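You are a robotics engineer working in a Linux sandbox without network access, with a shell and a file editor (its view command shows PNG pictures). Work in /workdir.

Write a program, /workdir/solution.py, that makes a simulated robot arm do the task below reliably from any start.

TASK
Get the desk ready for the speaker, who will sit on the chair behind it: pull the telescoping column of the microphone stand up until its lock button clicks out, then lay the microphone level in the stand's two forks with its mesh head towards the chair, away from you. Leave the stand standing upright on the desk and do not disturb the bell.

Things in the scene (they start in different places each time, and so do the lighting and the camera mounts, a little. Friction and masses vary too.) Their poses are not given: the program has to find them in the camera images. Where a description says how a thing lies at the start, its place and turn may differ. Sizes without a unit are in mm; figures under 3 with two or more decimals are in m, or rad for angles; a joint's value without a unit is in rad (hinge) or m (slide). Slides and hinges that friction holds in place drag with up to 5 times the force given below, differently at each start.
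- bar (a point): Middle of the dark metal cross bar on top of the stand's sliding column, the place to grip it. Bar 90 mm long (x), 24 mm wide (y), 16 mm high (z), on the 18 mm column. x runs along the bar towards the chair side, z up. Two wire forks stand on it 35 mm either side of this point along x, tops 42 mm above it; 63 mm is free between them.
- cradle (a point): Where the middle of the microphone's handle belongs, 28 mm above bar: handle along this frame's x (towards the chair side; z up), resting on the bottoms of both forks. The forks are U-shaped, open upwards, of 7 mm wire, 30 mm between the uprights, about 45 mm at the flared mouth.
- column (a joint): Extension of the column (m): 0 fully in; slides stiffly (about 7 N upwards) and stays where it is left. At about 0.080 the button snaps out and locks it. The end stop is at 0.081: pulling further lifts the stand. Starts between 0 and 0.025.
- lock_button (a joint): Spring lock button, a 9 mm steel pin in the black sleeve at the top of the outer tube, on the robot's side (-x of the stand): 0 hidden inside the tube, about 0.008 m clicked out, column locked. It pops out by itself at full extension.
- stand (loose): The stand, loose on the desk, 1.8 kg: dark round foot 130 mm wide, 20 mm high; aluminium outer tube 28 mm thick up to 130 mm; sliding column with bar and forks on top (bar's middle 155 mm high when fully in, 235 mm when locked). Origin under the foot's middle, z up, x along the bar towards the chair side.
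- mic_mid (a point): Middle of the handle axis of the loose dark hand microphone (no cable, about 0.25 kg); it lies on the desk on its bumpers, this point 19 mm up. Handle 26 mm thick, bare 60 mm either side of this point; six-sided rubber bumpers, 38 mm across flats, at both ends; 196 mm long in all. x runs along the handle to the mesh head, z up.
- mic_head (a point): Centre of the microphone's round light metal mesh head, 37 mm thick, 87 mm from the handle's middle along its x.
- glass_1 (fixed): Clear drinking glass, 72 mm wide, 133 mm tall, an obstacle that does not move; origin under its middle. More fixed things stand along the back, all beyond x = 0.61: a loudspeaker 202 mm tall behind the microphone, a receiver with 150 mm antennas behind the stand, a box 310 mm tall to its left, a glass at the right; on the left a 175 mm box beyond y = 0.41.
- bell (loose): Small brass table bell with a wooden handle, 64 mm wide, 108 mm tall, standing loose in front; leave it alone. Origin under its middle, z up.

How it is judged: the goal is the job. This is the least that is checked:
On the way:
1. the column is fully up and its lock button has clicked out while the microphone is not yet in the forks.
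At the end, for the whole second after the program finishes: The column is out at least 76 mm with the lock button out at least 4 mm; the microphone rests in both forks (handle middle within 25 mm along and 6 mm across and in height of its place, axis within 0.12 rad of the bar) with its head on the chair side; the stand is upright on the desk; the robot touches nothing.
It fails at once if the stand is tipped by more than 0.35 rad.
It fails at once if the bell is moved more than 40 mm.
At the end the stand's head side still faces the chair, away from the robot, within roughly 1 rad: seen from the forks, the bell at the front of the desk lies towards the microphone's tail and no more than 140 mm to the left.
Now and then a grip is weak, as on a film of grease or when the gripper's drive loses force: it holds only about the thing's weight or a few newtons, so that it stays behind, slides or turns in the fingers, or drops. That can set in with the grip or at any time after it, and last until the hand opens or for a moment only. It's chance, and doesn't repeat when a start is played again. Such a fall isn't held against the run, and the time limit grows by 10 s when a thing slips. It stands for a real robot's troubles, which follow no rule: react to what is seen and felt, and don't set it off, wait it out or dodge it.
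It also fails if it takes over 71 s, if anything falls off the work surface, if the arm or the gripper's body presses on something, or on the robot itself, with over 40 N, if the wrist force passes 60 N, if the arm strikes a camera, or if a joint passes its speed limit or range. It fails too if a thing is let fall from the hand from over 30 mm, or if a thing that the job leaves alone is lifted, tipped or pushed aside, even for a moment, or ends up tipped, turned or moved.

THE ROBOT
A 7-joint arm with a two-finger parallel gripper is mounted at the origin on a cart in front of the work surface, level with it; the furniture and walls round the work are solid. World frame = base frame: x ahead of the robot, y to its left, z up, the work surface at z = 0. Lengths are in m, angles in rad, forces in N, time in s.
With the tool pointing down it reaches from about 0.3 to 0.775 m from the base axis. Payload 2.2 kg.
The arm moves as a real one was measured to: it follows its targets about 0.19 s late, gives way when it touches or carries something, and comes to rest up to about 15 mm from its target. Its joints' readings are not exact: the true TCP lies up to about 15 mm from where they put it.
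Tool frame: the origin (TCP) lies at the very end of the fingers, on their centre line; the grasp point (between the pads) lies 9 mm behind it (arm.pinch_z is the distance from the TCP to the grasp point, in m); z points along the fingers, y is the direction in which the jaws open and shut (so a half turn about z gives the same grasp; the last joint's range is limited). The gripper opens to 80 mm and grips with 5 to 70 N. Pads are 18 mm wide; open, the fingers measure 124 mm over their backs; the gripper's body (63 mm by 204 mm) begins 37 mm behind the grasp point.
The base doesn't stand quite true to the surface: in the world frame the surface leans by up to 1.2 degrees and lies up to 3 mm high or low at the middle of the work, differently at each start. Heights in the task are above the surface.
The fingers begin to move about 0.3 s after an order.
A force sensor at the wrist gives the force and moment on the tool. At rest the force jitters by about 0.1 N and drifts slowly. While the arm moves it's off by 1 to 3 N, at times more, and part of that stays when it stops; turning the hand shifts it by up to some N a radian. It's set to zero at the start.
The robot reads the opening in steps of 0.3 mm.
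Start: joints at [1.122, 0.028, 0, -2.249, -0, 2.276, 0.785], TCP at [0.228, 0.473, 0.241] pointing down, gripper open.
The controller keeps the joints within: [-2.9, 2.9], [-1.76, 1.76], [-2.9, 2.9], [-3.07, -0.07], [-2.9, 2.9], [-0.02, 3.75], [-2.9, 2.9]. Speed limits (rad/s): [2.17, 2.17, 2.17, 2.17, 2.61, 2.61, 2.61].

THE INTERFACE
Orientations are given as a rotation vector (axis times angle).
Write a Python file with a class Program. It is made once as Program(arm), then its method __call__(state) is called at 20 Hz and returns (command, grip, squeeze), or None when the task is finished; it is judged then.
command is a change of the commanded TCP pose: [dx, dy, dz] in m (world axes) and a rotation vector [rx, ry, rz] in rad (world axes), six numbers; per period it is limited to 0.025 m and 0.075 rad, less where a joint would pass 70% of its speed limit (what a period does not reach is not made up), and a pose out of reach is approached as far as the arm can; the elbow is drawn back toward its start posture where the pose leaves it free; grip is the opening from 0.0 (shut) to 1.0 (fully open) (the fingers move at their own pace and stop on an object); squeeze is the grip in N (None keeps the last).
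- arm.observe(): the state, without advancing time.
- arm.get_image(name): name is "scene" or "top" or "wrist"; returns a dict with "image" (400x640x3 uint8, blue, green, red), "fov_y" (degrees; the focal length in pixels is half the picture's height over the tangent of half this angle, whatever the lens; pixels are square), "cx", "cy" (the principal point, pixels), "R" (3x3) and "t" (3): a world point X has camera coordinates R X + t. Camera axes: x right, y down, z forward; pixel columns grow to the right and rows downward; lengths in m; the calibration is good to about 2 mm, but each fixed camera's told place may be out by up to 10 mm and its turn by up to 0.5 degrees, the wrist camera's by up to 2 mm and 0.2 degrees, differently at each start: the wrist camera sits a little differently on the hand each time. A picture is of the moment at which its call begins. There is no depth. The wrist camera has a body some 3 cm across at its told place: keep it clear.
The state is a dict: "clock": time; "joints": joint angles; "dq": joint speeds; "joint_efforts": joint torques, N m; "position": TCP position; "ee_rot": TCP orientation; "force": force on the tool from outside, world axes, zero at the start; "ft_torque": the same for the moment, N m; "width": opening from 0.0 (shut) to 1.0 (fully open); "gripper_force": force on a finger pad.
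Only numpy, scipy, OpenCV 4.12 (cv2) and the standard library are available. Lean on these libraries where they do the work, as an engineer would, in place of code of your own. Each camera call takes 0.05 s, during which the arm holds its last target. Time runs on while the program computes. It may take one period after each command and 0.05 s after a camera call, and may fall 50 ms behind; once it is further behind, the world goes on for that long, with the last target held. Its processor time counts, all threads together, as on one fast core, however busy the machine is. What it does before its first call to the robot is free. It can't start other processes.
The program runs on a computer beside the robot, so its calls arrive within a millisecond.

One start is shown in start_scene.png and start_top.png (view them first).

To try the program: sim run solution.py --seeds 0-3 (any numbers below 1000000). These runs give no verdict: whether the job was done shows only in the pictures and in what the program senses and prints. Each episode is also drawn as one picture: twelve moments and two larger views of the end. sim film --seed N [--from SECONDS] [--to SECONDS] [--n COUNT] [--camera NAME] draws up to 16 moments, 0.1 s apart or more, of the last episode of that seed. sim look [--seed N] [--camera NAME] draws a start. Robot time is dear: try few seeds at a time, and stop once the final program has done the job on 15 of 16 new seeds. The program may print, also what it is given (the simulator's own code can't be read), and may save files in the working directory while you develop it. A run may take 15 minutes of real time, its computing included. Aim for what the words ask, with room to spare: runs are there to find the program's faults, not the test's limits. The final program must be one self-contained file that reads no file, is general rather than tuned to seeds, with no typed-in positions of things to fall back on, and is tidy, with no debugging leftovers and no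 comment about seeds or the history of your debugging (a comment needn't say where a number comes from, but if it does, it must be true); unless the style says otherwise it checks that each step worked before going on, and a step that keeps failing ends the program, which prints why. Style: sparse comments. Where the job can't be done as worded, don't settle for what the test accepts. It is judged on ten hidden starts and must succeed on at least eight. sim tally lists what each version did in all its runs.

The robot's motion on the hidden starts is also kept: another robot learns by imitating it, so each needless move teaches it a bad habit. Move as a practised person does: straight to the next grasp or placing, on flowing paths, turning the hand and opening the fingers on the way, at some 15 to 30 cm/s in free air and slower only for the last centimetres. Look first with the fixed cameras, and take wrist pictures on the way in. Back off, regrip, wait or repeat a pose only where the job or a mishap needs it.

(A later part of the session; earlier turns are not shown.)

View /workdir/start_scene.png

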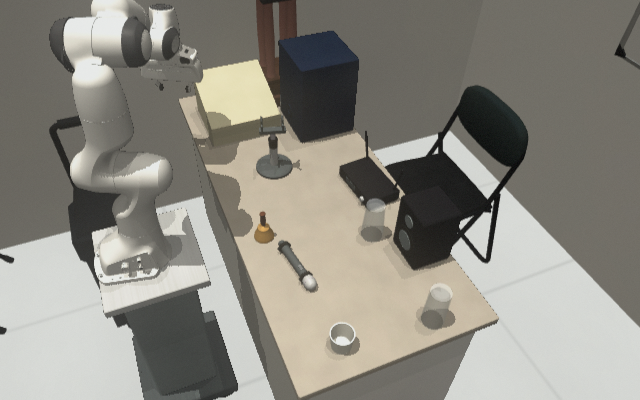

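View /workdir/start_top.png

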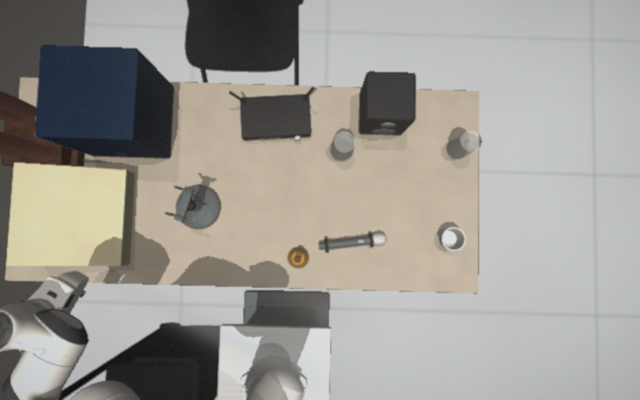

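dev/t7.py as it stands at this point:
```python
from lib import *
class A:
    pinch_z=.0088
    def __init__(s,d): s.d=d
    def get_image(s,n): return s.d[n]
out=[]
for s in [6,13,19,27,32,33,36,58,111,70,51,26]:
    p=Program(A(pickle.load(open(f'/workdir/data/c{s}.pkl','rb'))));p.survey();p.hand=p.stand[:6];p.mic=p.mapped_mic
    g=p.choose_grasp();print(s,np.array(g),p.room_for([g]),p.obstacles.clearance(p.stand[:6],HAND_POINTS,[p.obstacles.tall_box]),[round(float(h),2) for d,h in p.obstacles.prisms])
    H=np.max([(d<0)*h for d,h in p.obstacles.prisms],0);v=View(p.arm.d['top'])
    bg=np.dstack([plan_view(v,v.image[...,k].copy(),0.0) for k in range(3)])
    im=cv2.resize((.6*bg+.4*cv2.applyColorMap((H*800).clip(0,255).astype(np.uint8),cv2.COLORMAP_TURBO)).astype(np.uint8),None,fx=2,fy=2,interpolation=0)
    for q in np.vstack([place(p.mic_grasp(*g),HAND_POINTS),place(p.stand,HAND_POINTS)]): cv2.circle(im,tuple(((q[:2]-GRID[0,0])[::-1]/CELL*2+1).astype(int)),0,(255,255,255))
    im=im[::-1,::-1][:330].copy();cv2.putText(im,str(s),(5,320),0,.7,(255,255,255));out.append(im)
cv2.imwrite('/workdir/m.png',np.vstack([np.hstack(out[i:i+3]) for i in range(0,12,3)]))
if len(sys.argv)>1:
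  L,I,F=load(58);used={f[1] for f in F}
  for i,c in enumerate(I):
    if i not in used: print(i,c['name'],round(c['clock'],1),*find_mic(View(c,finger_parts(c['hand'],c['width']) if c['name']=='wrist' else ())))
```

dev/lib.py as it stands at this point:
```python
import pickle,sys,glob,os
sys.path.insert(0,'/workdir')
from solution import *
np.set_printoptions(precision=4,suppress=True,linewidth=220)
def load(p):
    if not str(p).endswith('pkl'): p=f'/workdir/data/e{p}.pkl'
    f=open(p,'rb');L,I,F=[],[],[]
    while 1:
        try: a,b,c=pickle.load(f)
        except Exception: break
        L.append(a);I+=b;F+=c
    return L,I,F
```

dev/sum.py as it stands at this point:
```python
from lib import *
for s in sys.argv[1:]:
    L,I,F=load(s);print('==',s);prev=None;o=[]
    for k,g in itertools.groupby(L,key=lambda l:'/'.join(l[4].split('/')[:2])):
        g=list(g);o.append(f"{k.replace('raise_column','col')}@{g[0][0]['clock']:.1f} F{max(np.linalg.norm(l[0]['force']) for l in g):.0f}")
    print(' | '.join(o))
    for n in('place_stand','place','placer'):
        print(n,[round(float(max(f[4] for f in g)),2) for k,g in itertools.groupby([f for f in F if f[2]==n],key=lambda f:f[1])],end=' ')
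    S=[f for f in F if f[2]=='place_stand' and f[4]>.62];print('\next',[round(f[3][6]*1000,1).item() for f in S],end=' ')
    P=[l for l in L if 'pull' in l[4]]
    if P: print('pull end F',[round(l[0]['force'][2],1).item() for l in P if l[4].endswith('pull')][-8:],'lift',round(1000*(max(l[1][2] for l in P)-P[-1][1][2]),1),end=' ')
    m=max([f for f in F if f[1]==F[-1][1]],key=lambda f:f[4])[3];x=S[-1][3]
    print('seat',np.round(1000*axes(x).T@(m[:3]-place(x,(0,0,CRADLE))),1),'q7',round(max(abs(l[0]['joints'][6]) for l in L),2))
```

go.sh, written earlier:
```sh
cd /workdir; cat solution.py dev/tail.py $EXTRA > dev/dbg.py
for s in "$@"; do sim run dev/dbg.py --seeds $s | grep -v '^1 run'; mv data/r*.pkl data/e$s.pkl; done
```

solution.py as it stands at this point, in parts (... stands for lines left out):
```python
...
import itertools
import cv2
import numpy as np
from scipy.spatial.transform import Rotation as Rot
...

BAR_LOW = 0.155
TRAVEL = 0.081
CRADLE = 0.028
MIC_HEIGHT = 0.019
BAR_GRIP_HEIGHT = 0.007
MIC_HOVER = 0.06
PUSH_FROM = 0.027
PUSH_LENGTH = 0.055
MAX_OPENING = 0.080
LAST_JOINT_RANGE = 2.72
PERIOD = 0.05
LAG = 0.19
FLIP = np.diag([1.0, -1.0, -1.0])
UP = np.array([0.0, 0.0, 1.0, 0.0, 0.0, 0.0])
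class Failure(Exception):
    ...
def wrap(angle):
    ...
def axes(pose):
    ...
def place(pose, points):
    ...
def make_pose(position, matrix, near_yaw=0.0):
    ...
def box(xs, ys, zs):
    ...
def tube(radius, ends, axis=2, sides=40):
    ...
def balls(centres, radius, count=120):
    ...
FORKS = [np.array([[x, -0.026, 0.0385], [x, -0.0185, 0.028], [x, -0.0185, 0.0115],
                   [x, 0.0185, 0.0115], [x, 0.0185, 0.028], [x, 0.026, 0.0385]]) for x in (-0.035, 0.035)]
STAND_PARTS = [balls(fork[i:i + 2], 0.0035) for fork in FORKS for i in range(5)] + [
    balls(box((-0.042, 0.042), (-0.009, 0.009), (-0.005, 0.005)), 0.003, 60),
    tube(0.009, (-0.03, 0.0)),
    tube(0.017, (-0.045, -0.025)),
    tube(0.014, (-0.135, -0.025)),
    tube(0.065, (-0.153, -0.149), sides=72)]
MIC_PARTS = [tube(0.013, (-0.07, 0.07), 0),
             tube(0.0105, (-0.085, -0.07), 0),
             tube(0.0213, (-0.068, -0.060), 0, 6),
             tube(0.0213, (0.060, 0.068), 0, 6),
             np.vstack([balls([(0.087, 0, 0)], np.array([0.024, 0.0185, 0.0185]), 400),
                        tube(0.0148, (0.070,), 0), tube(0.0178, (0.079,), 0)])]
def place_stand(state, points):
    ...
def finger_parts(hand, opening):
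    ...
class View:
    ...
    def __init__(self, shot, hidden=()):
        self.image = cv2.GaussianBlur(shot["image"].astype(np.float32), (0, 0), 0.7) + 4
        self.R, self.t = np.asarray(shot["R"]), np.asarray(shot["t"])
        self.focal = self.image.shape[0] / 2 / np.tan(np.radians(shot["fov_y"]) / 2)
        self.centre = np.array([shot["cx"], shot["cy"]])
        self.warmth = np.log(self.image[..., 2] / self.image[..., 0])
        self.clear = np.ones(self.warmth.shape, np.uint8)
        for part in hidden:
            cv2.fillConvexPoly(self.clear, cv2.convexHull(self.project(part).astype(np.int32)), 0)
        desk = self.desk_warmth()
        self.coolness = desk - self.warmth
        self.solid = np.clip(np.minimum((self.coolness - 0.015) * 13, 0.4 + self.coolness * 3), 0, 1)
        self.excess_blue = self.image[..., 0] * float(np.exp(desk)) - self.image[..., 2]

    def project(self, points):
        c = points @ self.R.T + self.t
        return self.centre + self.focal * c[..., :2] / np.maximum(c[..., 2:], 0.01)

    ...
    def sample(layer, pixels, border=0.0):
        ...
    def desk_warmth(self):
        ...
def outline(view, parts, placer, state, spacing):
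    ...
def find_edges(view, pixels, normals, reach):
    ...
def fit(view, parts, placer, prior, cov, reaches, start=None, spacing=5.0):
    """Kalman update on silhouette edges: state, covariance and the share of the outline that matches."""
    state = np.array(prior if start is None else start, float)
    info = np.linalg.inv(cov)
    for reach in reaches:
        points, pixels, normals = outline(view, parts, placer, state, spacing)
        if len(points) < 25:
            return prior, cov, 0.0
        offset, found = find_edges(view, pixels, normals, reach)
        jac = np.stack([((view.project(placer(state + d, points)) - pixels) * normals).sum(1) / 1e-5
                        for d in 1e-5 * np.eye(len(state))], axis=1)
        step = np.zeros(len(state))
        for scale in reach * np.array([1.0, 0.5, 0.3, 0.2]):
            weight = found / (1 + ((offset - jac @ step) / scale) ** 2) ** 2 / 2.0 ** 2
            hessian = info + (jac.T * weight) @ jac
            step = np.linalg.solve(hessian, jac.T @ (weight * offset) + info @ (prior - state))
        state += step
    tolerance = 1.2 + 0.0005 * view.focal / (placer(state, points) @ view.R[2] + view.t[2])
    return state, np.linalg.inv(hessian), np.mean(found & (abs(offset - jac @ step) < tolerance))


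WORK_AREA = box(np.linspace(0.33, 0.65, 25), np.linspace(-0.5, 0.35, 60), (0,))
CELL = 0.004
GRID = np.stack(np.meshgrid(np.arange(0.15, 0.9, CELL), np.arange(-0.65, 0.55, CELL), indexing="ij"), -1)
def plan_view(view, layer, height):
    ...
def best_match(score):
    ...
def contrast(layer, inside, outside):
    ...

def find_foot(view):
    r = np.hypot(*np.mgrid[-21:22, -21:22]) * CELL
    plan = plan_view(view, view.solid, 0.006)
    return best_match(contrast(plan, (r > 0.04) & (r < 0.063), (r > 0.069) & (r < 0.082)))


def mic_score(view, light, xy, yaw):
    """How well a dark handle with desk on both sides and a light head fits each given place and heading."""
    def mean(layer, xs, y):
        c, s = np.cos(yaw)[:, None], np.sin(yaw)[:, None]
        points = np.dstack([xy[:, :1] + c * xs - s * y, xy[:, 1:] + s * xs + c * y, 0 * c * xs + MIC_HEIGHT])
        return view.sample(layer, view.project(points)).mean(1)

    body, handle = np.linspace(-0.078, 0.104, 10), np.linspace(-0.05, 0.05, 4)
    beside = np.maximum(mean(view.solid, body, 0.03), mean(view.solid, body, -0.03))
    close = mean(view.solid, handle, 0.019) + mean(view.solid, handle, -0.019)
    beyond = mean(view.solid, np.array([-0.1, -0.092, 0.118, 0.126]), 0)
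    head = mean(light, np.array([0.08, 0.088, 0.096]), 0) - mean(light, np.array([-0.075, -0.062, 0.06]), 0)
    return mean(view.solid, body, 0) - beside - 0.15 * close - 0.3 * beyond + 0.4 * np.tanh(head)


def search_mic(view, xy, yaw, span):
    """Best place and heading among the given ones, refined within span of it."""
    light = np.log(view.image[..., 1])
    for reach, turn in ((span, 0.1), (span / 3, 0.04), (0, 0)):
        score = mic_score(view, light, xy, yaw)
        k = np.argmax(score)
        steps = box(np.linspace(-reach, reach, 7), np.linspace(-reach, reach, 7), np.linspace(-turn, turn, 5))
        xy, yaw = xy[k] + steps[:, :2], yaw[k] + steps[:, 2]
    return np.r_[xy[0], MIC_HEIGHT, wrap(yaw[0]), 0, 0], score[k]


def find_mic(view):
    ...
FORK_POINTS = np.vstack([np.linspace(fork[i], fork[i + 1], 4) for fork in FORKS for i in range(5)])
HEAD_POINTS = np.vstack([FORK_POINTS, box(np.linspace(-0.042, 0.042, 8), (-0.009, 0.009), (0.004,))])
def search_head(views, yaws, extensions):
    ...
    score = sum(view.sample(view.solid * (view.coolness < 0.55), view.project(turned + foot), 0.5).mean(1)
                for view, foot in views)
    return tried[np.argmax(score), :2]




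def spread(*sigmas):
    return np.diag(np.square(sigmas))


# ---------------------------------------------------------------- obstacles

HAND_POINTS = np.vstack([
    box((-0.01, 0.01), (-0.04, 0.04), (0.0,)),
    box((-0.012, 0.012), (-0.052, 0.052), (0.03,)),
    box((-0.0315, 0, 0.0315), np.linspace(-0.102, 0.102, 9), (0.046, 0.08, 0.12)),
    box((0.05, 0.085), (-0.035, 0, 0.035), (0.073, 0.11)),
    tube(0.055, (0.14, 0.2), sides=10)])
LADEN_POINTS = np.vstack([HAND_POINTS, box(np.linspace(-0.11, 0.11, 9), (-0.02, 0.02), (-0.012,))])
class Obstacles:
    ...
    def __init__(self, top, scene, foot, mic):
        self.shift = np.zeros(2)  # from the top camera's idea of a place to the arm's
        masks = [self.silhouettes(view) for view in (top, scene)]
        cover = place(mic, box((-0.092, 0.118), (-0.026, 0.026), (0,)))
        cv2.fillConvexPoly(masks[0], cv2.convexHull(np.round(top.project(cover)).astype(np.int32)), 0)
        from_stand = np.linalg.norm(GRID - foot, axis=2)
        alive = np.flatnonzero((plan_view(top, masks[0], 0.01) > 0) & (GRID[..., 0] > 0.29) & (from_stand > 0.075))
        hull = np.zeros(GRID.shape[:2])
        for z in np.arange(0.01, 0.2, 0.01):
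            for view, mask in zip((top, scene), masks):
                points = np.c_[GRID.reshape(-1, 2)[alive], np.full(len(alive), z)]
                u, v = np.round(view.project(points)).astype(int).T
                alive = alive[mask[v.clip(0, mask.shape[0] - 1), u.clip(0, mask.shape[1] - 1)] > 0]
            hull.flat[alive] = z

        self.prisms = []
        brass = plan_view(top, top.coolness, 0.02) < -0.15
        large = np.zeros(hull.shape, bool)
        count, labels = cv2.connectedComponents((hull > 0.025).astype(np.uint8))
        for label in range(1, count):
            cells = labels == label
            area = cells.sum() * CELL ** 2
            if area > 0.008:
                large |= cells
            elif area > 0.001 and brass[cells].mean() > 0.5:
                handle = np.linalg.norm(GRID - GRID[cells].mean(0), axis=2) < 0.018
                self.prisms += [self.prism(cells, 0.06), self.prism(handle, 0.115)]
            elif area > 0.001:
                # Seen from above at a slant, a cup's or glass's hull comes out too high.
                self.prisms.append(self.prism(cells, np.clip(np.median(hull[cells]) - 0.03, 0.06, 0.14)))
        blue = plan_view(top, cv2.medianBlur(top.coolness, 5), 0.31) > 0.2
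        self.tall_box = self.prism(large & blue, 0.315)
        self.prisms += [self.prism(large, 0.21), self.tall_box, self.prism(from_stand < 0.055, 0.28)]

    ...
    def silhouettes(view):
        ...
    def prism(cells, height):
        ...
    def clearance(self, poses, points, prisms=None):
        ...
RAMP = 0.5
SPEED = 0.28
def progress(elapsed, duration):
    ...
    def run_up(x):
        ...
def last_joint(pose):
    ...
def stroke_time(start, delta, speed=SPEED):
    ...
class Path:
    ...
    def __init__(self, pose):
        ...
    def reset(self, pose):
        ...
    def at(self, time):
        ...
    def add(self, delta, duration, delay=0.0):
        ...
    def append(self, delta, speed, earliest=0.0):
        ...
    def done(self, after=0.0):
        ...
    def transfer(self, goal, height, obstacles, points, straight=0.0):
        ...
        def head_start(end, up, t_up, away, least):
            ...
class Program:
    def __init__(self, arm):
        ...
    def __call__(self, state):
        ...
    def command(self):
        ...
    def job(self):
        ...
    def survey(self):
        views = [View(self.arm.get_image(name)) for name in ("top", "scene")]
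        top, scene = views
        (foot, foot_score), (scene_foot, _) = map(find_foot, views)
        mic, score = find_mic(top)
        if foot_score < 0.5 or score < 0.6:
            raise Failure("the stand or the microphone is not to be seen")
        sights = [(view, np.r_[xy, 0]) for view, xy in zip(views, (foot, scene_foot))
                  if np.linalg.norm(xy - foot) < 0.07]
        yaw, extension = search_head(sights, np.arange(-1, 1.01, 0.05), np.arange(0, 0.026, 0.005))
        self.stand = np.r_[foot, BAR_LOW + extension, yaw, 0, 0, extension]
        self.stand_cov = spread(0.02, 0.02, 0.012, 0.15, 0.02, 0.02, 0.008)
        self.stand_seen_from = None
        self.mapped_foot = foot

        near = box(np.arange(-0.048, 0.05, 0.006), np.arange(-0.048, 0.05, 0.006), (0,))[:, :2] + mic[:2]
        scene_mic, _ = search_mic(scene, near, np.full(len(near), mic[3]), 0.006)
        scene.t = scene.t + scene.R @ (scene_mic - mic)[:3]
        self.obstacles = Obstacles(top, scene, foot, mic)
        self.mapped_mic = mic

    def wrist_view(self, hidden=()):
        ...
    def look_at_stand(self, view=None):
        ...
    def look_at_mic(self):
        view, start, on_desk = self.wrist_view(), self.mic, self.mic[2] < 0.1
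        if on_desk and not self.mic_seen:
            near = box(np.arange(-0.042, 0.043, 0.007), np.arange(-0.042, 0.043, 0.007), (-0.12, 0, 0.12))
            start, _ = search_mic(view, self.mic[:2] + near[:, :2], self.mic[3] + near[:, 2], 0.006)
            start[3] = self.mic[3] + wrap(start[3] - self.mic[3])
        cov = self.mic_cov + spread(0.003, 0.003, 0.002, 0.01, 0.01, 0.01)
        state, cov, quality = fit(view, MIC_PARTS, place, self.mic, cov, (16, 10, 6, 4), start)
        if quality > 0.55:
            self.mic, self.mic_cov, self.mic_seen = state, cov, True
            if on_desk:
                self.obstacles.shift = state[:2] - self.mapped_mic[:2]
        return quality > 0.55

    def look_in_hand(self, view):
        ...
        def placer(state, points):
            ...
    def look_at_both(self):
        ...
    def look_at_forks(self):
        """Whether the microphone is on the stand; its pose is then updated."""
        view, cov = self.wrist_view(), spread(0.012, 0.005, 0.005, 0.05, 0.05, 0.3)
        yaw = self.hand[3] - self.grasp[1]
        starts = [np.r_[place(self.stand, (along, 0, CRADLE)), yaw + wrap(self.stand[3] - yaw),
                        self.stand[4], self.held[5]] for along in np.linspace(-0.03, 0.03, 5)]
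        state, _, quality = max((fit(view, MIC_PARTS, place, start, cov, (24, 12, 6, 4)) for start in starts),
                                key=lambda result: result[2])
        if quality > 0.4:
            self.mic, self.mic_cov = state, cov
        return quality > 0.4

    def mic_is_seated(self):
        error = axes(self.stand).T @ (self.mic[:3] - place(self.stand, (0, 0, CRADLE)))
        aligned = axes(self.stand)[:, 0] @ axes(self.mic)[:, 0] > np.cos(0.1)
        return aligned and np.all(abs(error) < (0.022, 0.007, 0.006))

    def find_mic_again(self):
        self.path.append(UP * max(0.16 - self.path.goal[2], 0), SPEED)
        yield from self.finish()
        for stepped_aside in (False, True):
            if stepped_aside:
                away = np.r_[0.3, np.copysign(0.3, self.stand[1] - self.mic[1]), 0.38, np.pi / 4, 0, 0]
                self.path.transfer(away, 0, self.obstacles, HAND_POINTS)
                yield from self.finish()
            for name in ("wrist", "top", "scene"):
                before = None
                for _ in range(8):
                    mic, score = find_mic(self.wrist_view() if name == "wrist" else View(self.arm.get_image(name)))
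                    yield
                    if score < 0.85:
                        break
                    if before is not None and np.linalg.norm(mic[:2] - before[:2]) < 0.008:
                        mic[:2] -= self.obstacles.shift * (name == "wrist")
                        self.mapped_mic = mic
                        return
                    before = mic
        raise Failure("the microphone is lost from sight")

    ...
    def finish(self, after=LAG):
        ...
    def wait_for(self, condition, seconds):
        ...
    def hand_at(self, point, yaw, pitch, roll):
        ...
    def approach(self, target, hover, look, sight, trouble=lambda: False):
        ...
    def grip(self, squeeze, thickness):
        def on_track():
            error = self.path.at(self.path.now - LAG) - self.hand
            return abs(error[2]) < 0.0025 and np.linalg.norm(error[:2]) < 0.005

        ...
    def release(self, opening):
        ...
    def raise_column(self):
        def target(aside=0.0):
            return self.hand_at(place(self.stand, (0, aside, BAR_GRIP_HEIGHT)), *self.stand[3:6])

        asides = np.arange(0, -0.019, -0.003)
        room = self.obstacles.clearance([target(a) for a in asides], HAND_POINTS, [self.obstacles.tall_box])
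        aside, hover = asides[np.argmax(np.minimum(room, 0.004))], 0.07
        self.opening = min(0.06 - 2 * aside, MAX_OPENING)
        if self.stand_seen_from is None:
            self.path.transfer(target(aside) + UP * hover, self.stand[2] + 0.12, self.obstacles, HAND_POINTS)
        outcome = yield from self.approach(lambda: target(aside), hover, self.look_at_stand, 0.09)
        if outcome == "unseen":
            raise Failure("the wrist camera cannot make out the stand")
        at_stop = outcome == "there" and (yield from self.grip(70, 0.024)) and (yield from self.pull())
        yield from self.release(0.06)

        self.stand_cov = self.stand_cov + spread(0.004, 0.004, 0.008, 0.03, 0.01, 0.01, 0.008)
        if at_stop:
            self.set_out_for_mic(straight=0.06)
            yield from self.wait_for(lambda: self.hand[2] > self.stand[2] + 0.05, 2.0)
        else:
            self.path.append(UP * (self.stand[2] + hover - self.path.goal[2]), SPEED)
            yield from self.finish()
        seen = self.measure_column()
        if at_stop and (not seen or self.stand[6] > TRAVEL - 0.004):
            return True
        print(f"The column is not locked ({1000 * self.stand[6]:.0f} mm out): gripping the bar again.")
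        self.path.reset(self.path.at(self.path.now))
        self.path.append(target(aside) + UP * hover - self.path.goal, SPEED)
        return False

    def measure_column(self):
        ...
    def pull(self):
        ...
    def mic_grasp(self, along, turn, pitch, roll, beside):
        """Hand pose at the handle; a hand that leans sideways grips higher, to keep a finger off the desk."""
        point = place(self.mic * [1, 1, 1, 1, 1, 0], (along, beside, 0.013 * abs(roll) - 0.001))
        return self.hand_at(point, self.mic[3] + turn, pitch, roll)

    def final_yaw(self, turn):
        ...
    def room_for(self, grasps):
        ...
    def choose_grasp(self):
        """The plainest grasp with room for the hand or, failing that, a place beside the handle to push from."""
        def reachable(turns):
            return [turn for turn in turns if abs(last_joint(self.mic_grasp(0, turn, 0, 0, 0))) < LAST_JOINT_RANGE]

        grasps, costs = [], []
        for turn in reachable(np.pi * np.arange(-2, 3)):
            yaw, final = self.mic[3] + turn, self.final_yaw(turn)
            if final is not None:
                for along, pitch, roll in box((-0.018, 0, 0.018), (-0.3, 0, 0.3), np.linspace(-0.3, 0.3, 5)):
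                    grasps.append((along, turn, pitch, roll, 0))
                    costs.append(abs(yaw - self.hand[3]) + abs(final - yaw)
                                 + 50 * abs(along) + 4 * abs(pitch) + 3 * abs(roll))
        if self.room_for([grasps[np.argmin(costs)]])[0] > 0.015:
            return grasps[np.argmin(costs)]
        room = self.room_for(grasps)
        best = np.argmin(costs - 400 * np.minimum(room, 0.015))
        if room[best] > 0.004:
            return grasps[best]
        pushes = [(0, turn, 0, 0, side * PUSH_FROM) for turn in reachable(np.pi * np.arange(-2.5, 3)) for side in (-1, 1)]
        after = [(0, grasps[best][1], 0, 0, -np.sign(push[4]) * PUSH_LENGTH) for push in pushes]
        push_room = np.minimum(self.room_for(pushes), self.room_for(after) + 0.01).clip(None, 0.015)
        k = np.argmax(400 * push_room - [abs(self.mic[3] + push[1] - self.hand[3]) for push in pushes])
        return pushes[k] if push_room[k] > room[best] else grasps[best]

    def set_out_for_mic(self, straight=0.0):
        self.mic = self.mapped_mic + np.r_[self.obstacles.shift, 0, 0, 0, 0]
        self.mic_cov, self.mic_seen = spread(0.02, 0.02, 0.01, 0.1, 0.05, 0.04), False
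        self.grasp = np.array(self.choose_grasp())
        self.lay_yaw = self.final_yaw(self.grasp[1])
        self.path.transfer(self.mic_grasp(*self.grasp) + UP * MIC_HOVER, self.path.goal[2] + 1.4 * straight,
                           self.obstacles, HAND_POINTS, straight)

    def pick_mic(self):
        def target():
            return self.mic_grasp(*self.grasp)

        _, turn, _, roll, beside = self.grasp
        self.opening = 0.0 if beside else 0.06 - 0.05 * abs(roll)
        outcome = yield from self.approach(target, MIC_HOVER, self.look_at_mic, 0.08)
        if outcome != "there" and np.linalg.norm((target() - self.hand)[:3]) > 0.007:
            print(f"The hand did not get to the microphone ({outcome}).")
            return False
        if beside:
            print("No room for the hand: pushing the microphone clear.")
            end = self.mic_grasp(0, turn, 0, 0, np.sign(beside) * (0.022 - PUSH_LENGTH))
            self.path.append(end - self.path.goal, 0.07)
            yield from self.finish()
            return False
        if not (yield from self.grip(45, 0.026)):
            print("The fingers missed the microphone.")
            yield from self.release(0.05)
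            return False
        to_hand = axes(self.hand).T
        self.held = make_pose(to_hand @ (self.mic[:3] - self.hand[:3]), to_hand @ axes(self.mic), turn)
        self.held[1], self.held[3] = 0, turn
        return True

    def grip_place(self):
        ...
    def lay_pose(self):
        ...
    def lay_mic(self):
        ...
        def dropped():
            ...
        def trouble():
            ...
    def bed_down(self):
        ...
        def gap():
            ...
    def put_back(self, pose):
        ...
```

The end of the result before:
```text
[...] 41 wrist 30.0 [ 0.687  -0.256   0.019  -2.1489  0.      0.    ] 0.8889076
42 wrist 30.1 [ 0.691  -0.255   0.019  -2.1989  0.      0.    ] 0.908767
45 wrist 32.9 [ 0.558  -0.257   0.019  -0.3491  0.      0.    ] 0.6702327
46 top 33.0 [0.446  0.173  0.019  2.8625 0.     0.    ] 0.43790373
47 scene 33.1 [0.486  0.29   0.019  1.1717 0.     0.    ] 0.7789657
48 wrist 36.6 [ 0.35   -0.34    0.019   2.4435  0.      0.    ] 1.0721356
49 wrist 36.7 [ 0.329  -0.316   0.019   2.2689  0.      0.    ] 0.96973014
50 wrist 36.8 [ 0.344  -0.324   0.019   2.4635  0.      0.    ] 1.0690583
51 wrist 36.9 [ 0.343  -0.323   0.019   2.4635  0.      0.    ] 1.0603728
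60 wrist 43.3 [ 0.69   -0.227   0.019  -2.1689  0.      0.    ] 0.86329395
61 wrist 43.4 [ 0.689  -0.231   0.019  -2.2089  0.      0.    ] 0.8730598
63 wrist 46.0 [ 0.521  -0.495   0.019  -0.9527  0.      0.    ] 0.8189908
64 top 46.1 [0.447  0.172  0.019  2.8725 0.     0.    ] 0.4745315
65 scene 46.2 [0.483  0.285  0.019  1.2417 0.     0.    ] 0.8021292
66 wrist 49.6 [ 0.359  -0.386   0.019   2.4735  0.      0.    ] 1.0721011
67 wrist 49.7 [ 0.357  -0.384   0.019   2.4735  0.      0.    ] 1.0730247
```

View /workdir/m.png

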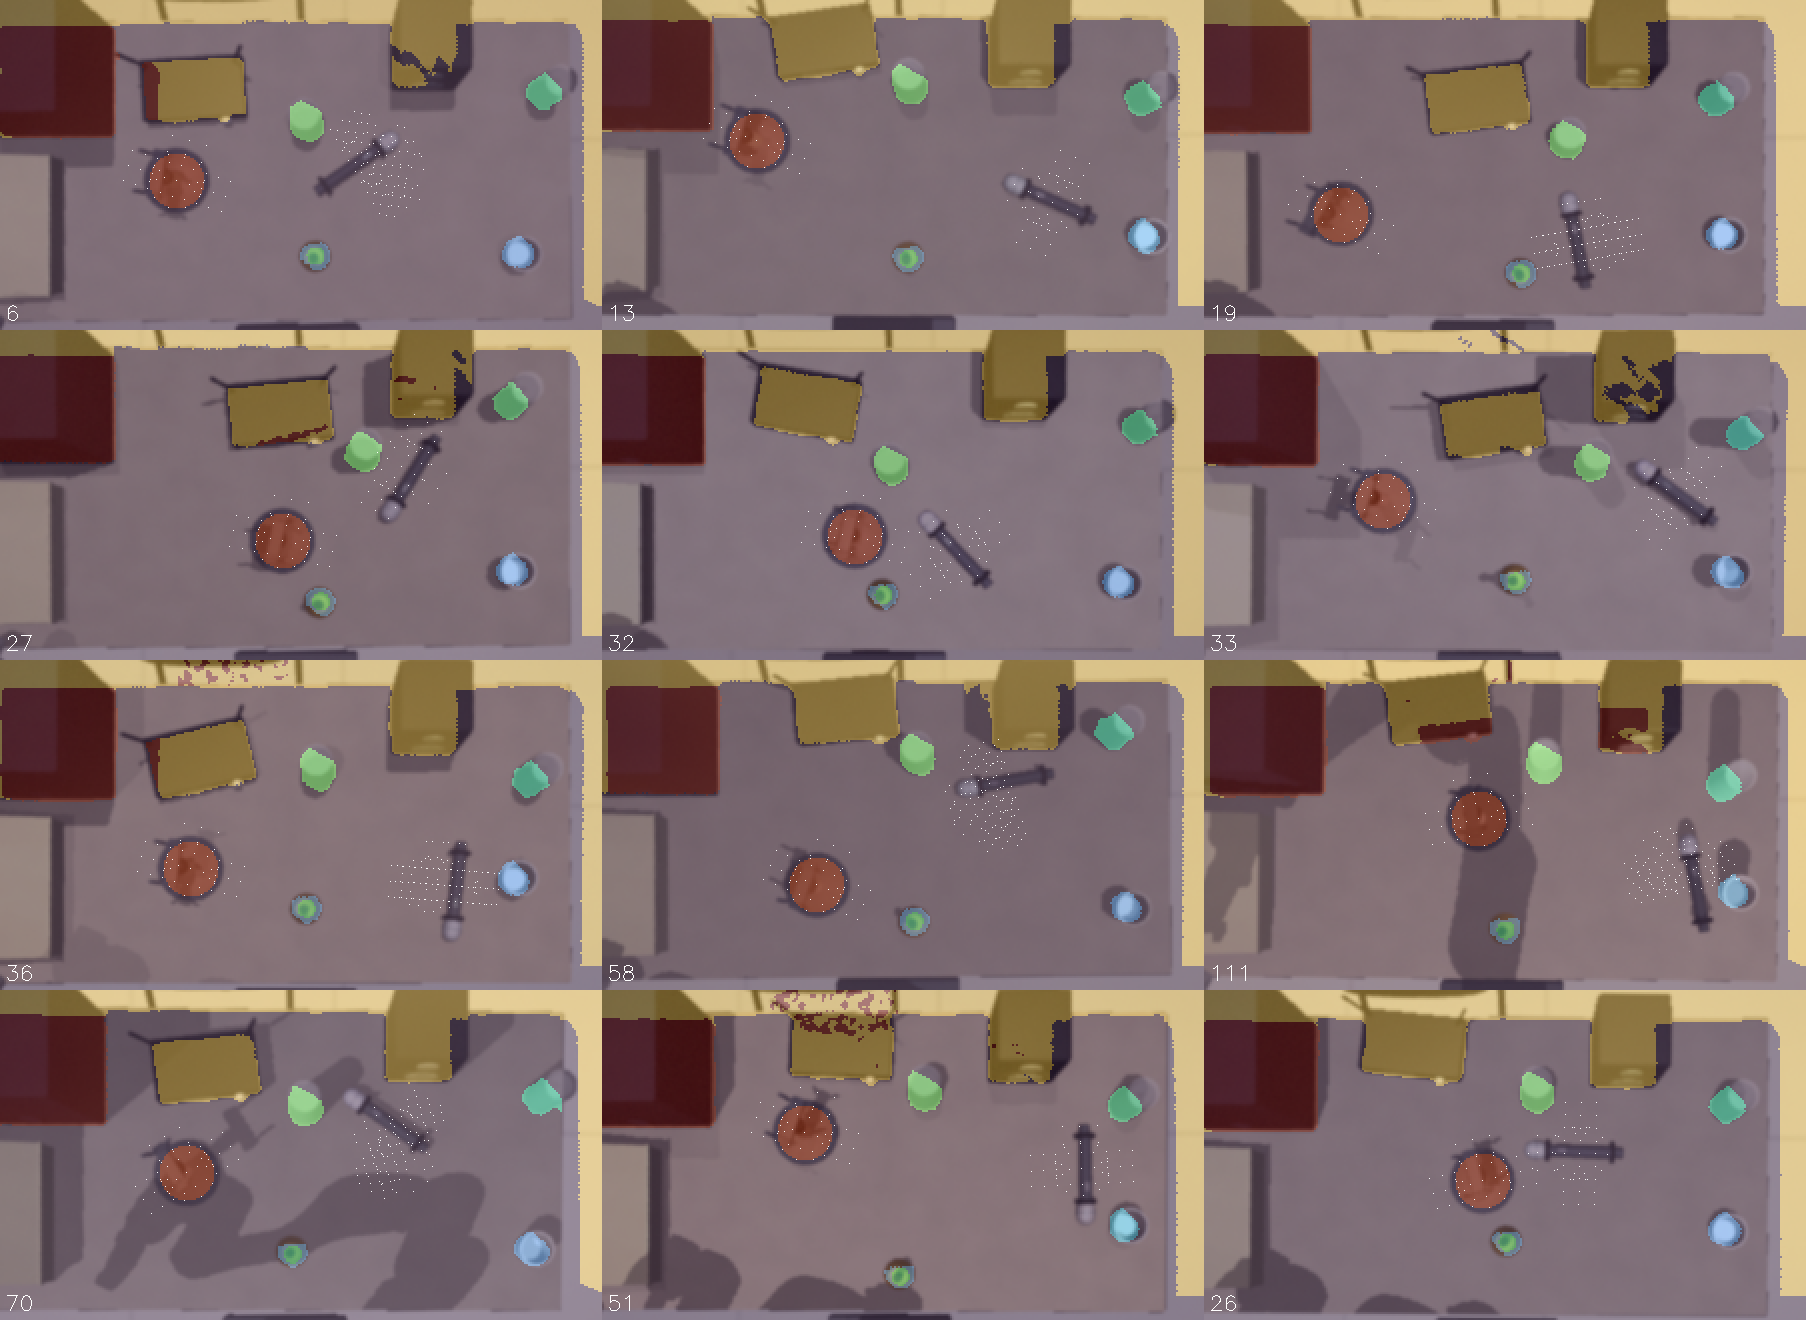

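```bash
cd /workdir; python3 - <<'E'
s=open('solution.py').read()
def rep(a,b):
    global s
    assert s.count(a)==1,(a,s.count(a)); s=s.replace(a,b)
def sect(a,b,t):
    global s
    i=s.index(a); j=s.index(b,i) if b else len(s); s=s[:i]+t+s[j:]
rep("        return self.centre + self.focal * c[..., :2] / np.maximum(c[..., 2:], 0.01)","        return np.clip(self.centre + self.focal * c[..., :2] / np.maximum(c[..., 2:], 0.01), -4000, 4000)")
sect("    return state, np.linalg.inv(hessian), np.mean(found","\n\nWORK_AREA",'''    # Against anything but the desk only a step in brightness can show an edge, and its absence says little.
    cluttered = view.sample(view.solid, pixels + 5 * normals) > 0.5
    inner, outer = (view.sample(view.light, pixels + side * normals) for side in (-2, 2))
    matched = np.where(cluttered, abs(inner - outer) > 0.15, found & (abs(offset - jac @ step) < tolerance))
    return state, np.linalg.inv(hessian), np.average(matched, weights=np.where(cluttered, 0.6, 1.0))
''')
rep("        self.clear = np.ones(","        self.light = np.log(self.image[..., 1])\n        self.clear = np.ones(")
rep("def mic_score(view, light, xy, yaw)","def mic_score(view, xy, yaw)");rep("mic_score(view, light, xy, yaw)","mic_score(view, xy, yaw)");rep("    light = np.log(view.image[..., 1])\n    for","    for")
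rep("    head = mean(light, np.array([0.08, 0.088, 0.096]), 0) - mean(light, np.array([-0.075, -0.062, 0.06]), 0)","    head = mean(view.light, np.array([0.08, 0.088, 0.096]), 0) - mean(view.light, np.array([-0.075, -0.062, 0.06]), 0)")
rep("""                self.prisms.append(self.prism(cells, np.clip(np.median(hull[cells]) - 0.03, 0.06, 0.14)))""","""                self.prisms.append(self.prism(cells, 0.14 if np.median(hull[cells]) > 0.115 else 0.065))""")
rep("# Seen from above at a slant, a cup's or glass's hull comes out too high.","# A glass or a low cup; seen at a slant, the hull of either comes out too high.")
rep("        self.tall_box = self.prism(large & blue, 0.315)\n","""        _, labels = cv2.connectedComponents((large & blue).astype(np.uint8))
        self.tall_box = self.prism(labels == 1 + np.argmax(np.bincount(labels.ravel(), minlength=2)[1:]), 0.315)
        large = cv2.morphologyEx(large.astype(np.uint8), cv2.MORPH_CLOSE, np.ones((7, 7), np.uint8)) > 0
""")
rep("0.013 * abs(roll) - 0.001))","0.013 * abs(roll) + 0.006 * abs(pitch) - 0.0005))")
rep("a hand that leans sideways grips higher, to keep a finger off","a hand that leans grips higher, to keep the fingers off")
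rep("PUSH_FROM = 0.027","PUSH_FROM = 0.03");rep("PUSH_LENGTH = 0.055","PUSH_LENGTH = 0.06")
sect("        pushes = [(0, turn","    def set_out_for_mic",'''        pushes = np.array(list(itertools.product((-0.015, 0, 0.015), reachable(np.pi * np.arange(-2.5, 3)),
                                                 (-0.3, 0, 0.3), (-0.15, 0, 0.15), (-PUSH_FROM, PUSH_FROM))))
        afterwards = self.room_for([(0, grasps[best][1], 0, 0, way) for way in (-PUSH_LENGTH, PUSH_LENGTH)])
        push_room = np.minimum(self.room_for(pushes), np.where(pushes[:, 4] > 0, *afterwards) + 0.02)
        costs = abs(self.mic[3] + pushes[:, 1] - self.hand[3]) + abs(pushes) @ (50, 0, 3, 3, 0)
        k = np.argmin(costs - 400 * np.minimum(push_room, 0.015))
        return pushes[k] if push_room[k] > room[best] else grasps[best]

''')
rep("_, turn, _, roll, beside = self.grasp","_, turn, _, roll, beside = self.grasp")
rep("self.mic_grasp(0, turn, 0, 0, np.sign(beside)","self.mic_grasp(*self.grasp[:4], np.sign(beside)")
rep("""        if quality > 0.55:
            self.mic, self.mic_cov, self.mic_seen""","""        if quality > 0.65:
            self.mic, self.mic_cov, self.mic_seen""");rep("return quality > 0.55","return quality > 0.65")
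rep("max(0.16 - self.path.goal[2], 0)","max(0.18 - self.path.goal[2], 0)")
sect("                    mic, score = find_mic(self.wrist","                        self.mapped_mic = mic\n",'''                    mic = self.spot_mic(name)
                    yield
                    if mic is None:
                        break
                    if before is not None and np.linalg.norm(mic[:2] - before[:2]) < 0.008:
''')
rep("    def find_mic_again(self):",'''    def spot_mic(self, camera):
        """Where this camera sees the microphone on the desk, in the obstacle map's terms, or None."""
        view = self.wrist_view() if camera == "wrist" else View(self.arm.get_image(camera))
        mic, score = find_mic(view)
        if camera != "wrist":
            return mic if score > 0.87 else None
        starts = [np.r_[place(mic, (along, 0, 0)), wrap(mic[3] + turn), 0, 0]
                  for along in (-0.025, 0, 0.025) for turn in (0, np.pi)]
        mic, _, quality = best_fit(view, starts, spread(0.02, 0.02, 0.008, 0.1, 0.06, 0.04))
        mic[:2] -= self.obstacles.shift
        return mic if quality > 0.75 else None

    def find_mic_again(self):''')
rep('''max((fit(view, MIC_PARTS, place, start, cov, (24, 12, 6, 4)) for start in starts),
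                                key=lambda result: result[2])''',"best_fit(view, starts, cov)")
rep("def spread(",'''def best_fit(view, starts, cov):
    return max((fit(view, MIC_PARTS, place, start, cov, (24, 12, 6, 4)) for start in starts), key=lambda r: r[2])


def spread(''')
s=s.replace("best_fit","fit_mic")
rep("TRAVEL - 0.004","TRAVEL - 0.006")
rep("            return abs(error[2]) < 0.0025 and np.linalg.norm(error[:2]) < 0.005","            resting = self.force[2] - self.free_force[2] > 4\n            return (abs(error[2]) < 0.0025 or resting) and np.linalg.norm(error[:2]) < 0.005")
open('solution.py','w').write(s)
E
python3 dev/t7.py | cut -c1-70; cat > dev/t8.py <<'E'
from lib import *
for s in (58,27):
  L,I,F=load(s);used={f[1] for f in F}
  for i,c in enumerate(I):
    if i not in used:
        class A: get_image=staticmethod(lambda n:c)
        p=Program(A);p.hand=c['hand'];p.width=c['width'];p.obstacles=type('o',(),{'shift':np.zeros(2)});r=p.spot_mic(c['name'])
        if r is not None: print(s,i,c['name'],r)
E
python3 dev/t8.py;  bash dev/go.sh 58; python3 dev/sum.py 58
```

```text
6 [0.018 0.    0.3   0.3   0.   ] [0.0149] [0.0502] [0.06, 0.12, 0.07,
13 [0. 0. 0. 0. 0.] [0.1096] [-0.0119] [0.06, 0.12, 0.07, 0.14, 0.14, 
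19 [0.  0.  0.  0.3 0. ] [0.0166] [0.0875] [0.06, 0.12, 0.07, 0.14, 0.
27 [ 0.015  -4.7124  0.3     0.15   -0.03  ] [0.0211] [0.2645] [0.06, 
32 [0. 0. 0. 0. 0.] [0.0399] [0.2253] [0.06, 0.12, 0.07, 0.14, 0.14, 0
33 [0. 0. 0. 0. 0.] [0.0447] [0.0503] [0.06, 0.12, 0.07, 0.14, 0.14, 0
36 [ 0.     -3.1416  0.     -0.3     0.    ] [0.0231] [0.1071] [0.06, 
58 [ 0.018  0.     0.3   -0.3    0.   ] [-0.0139] [0.1638] [0.06, 0.12
111 [ 0.018  0.     0.3   -0.3    0.   ] [0.0139] [0.2107] [0.06, 0.12
70 [-0.018  0.    -0.3   -0.3    0.   ] [0.018] [0.0984] [0.06, 0.12, 
51 [0.     3.1416 0.     0.     0.    ] [0.0316] [0.078] [0.06, 0.12, 
26 [0. 0. 0. 0. 0.] [0.0245] [0.2456] [0.06, 0.12, 0.07, 0.14, 0.14, 0
58 0 top [ 0.658  -0.264   0.019   1.7653  0.      0.    ]
58 1 scene [ 0.648  -0.267   0.019   1.7653  0.      0.    ]
58 10 wrist [ 0.6547 -0.2693  0.0148  1.7523  0.0303 -0.0027]
58 11 wrist [ 0.6547 -0.2692  0.0154  1.7523  0.027  -0.0028]
58 63 wrist [ 0.4992 -0.4827  0.0221  2.1529  0.0227 -0.0001]
27 0 top [ 0.613 -0.274  0.019  2.598  0.     0.   ]
27 1 scene [ 0.606 -0.264  0.019  2.568  0.     0.   ]
27 11 wrist [ 0.582  -0.3302  0.0225  2.5767 -0.0066  0.0091]
27 12 wrist [ 0.5821 -0.3302  0.0225  2.5768 -0.0069  0.0084]
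27 13 wrist [ 0.5821 -0.3302  0.0227  2.5755 -0.0039  0.0088]
seed 58: ran (26.8 s, 0.05 s of it while the program computed)
  peaks (forces smoothed over 0.04 s; joint_speed as a share of its limit): {'wrist_N': 27.87, 'joint_speed': 0.67}
  printed:
    The hand did not get to the microphone (touched).
    The hand did not get to the microphone (touched).
    The hand did not get to the microphone (touched).
    The microphone did not go down into the forks.
    The microphone did not go down into the forks.
    The microphone did not go down into the forks.
    Stopped: something keeps the microphone from the forks
    grasp [ 0.018  0.     0.3   -0.3    0.   ] stand [ 0.4484  0.1237  0.2393 -0.3329 -0.0023 -0.0058  0.081 ]
seed 58 drawn, picture: /workdir/pics/film_32_58.png
== 58
@0.0 F0 | col/approach@0.1 F2 | col/grip@3.5 F5 | col/pull@4.3 F18 | col/release@6.0 F7 | col/wait_for@6.5 F2 | pick_mic/approach@7.2 F3 | find_mic_again/finish@9.6 F29 | find_mic_again@10.4 F1 | pick_mic/approach@10.6 F3 | find_mic_again/finish@11.4 F26 | find_mic_again@12.2 F2 | pick_mic/approach@12.4 F2 | find_mic_again/finish@13.2 F22 | find_mic_again@14.1 F1 | pick_mic/approach@14.3 F2 | pick_mic/grip@16.1 F6 | lay_mic/approach@17.2 F11 | lay_mic/put_back@22.9 F18 | @25.5 F6
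place_stand [1.0, 1.0, 1.0, 0.99, 0.97, 0.12, 0.0, 0.0, 0.0, 0.0] place [0.9, 0.91, 0.9, 0.86, 0.67, 0.87, 0.66, 0.88, 0.9, 0.78, 0.83, 0.65, 0.88, 0.89, 0.88, 0.89, 0.64, 0.68] placer [0.67, 0.56, 0.78, 0.74, 0.76, 0.78, 0.76] 
ext [2.9, 3.3, 3.3, 3.4, 81.0] pull end F [-15.7, -15.8, -15.7, -15.6, -13.6, -13.9, -16.8, -17.0] lift 1.5 seat [-401.8 -271.3 -264.7] q7 1.43
```

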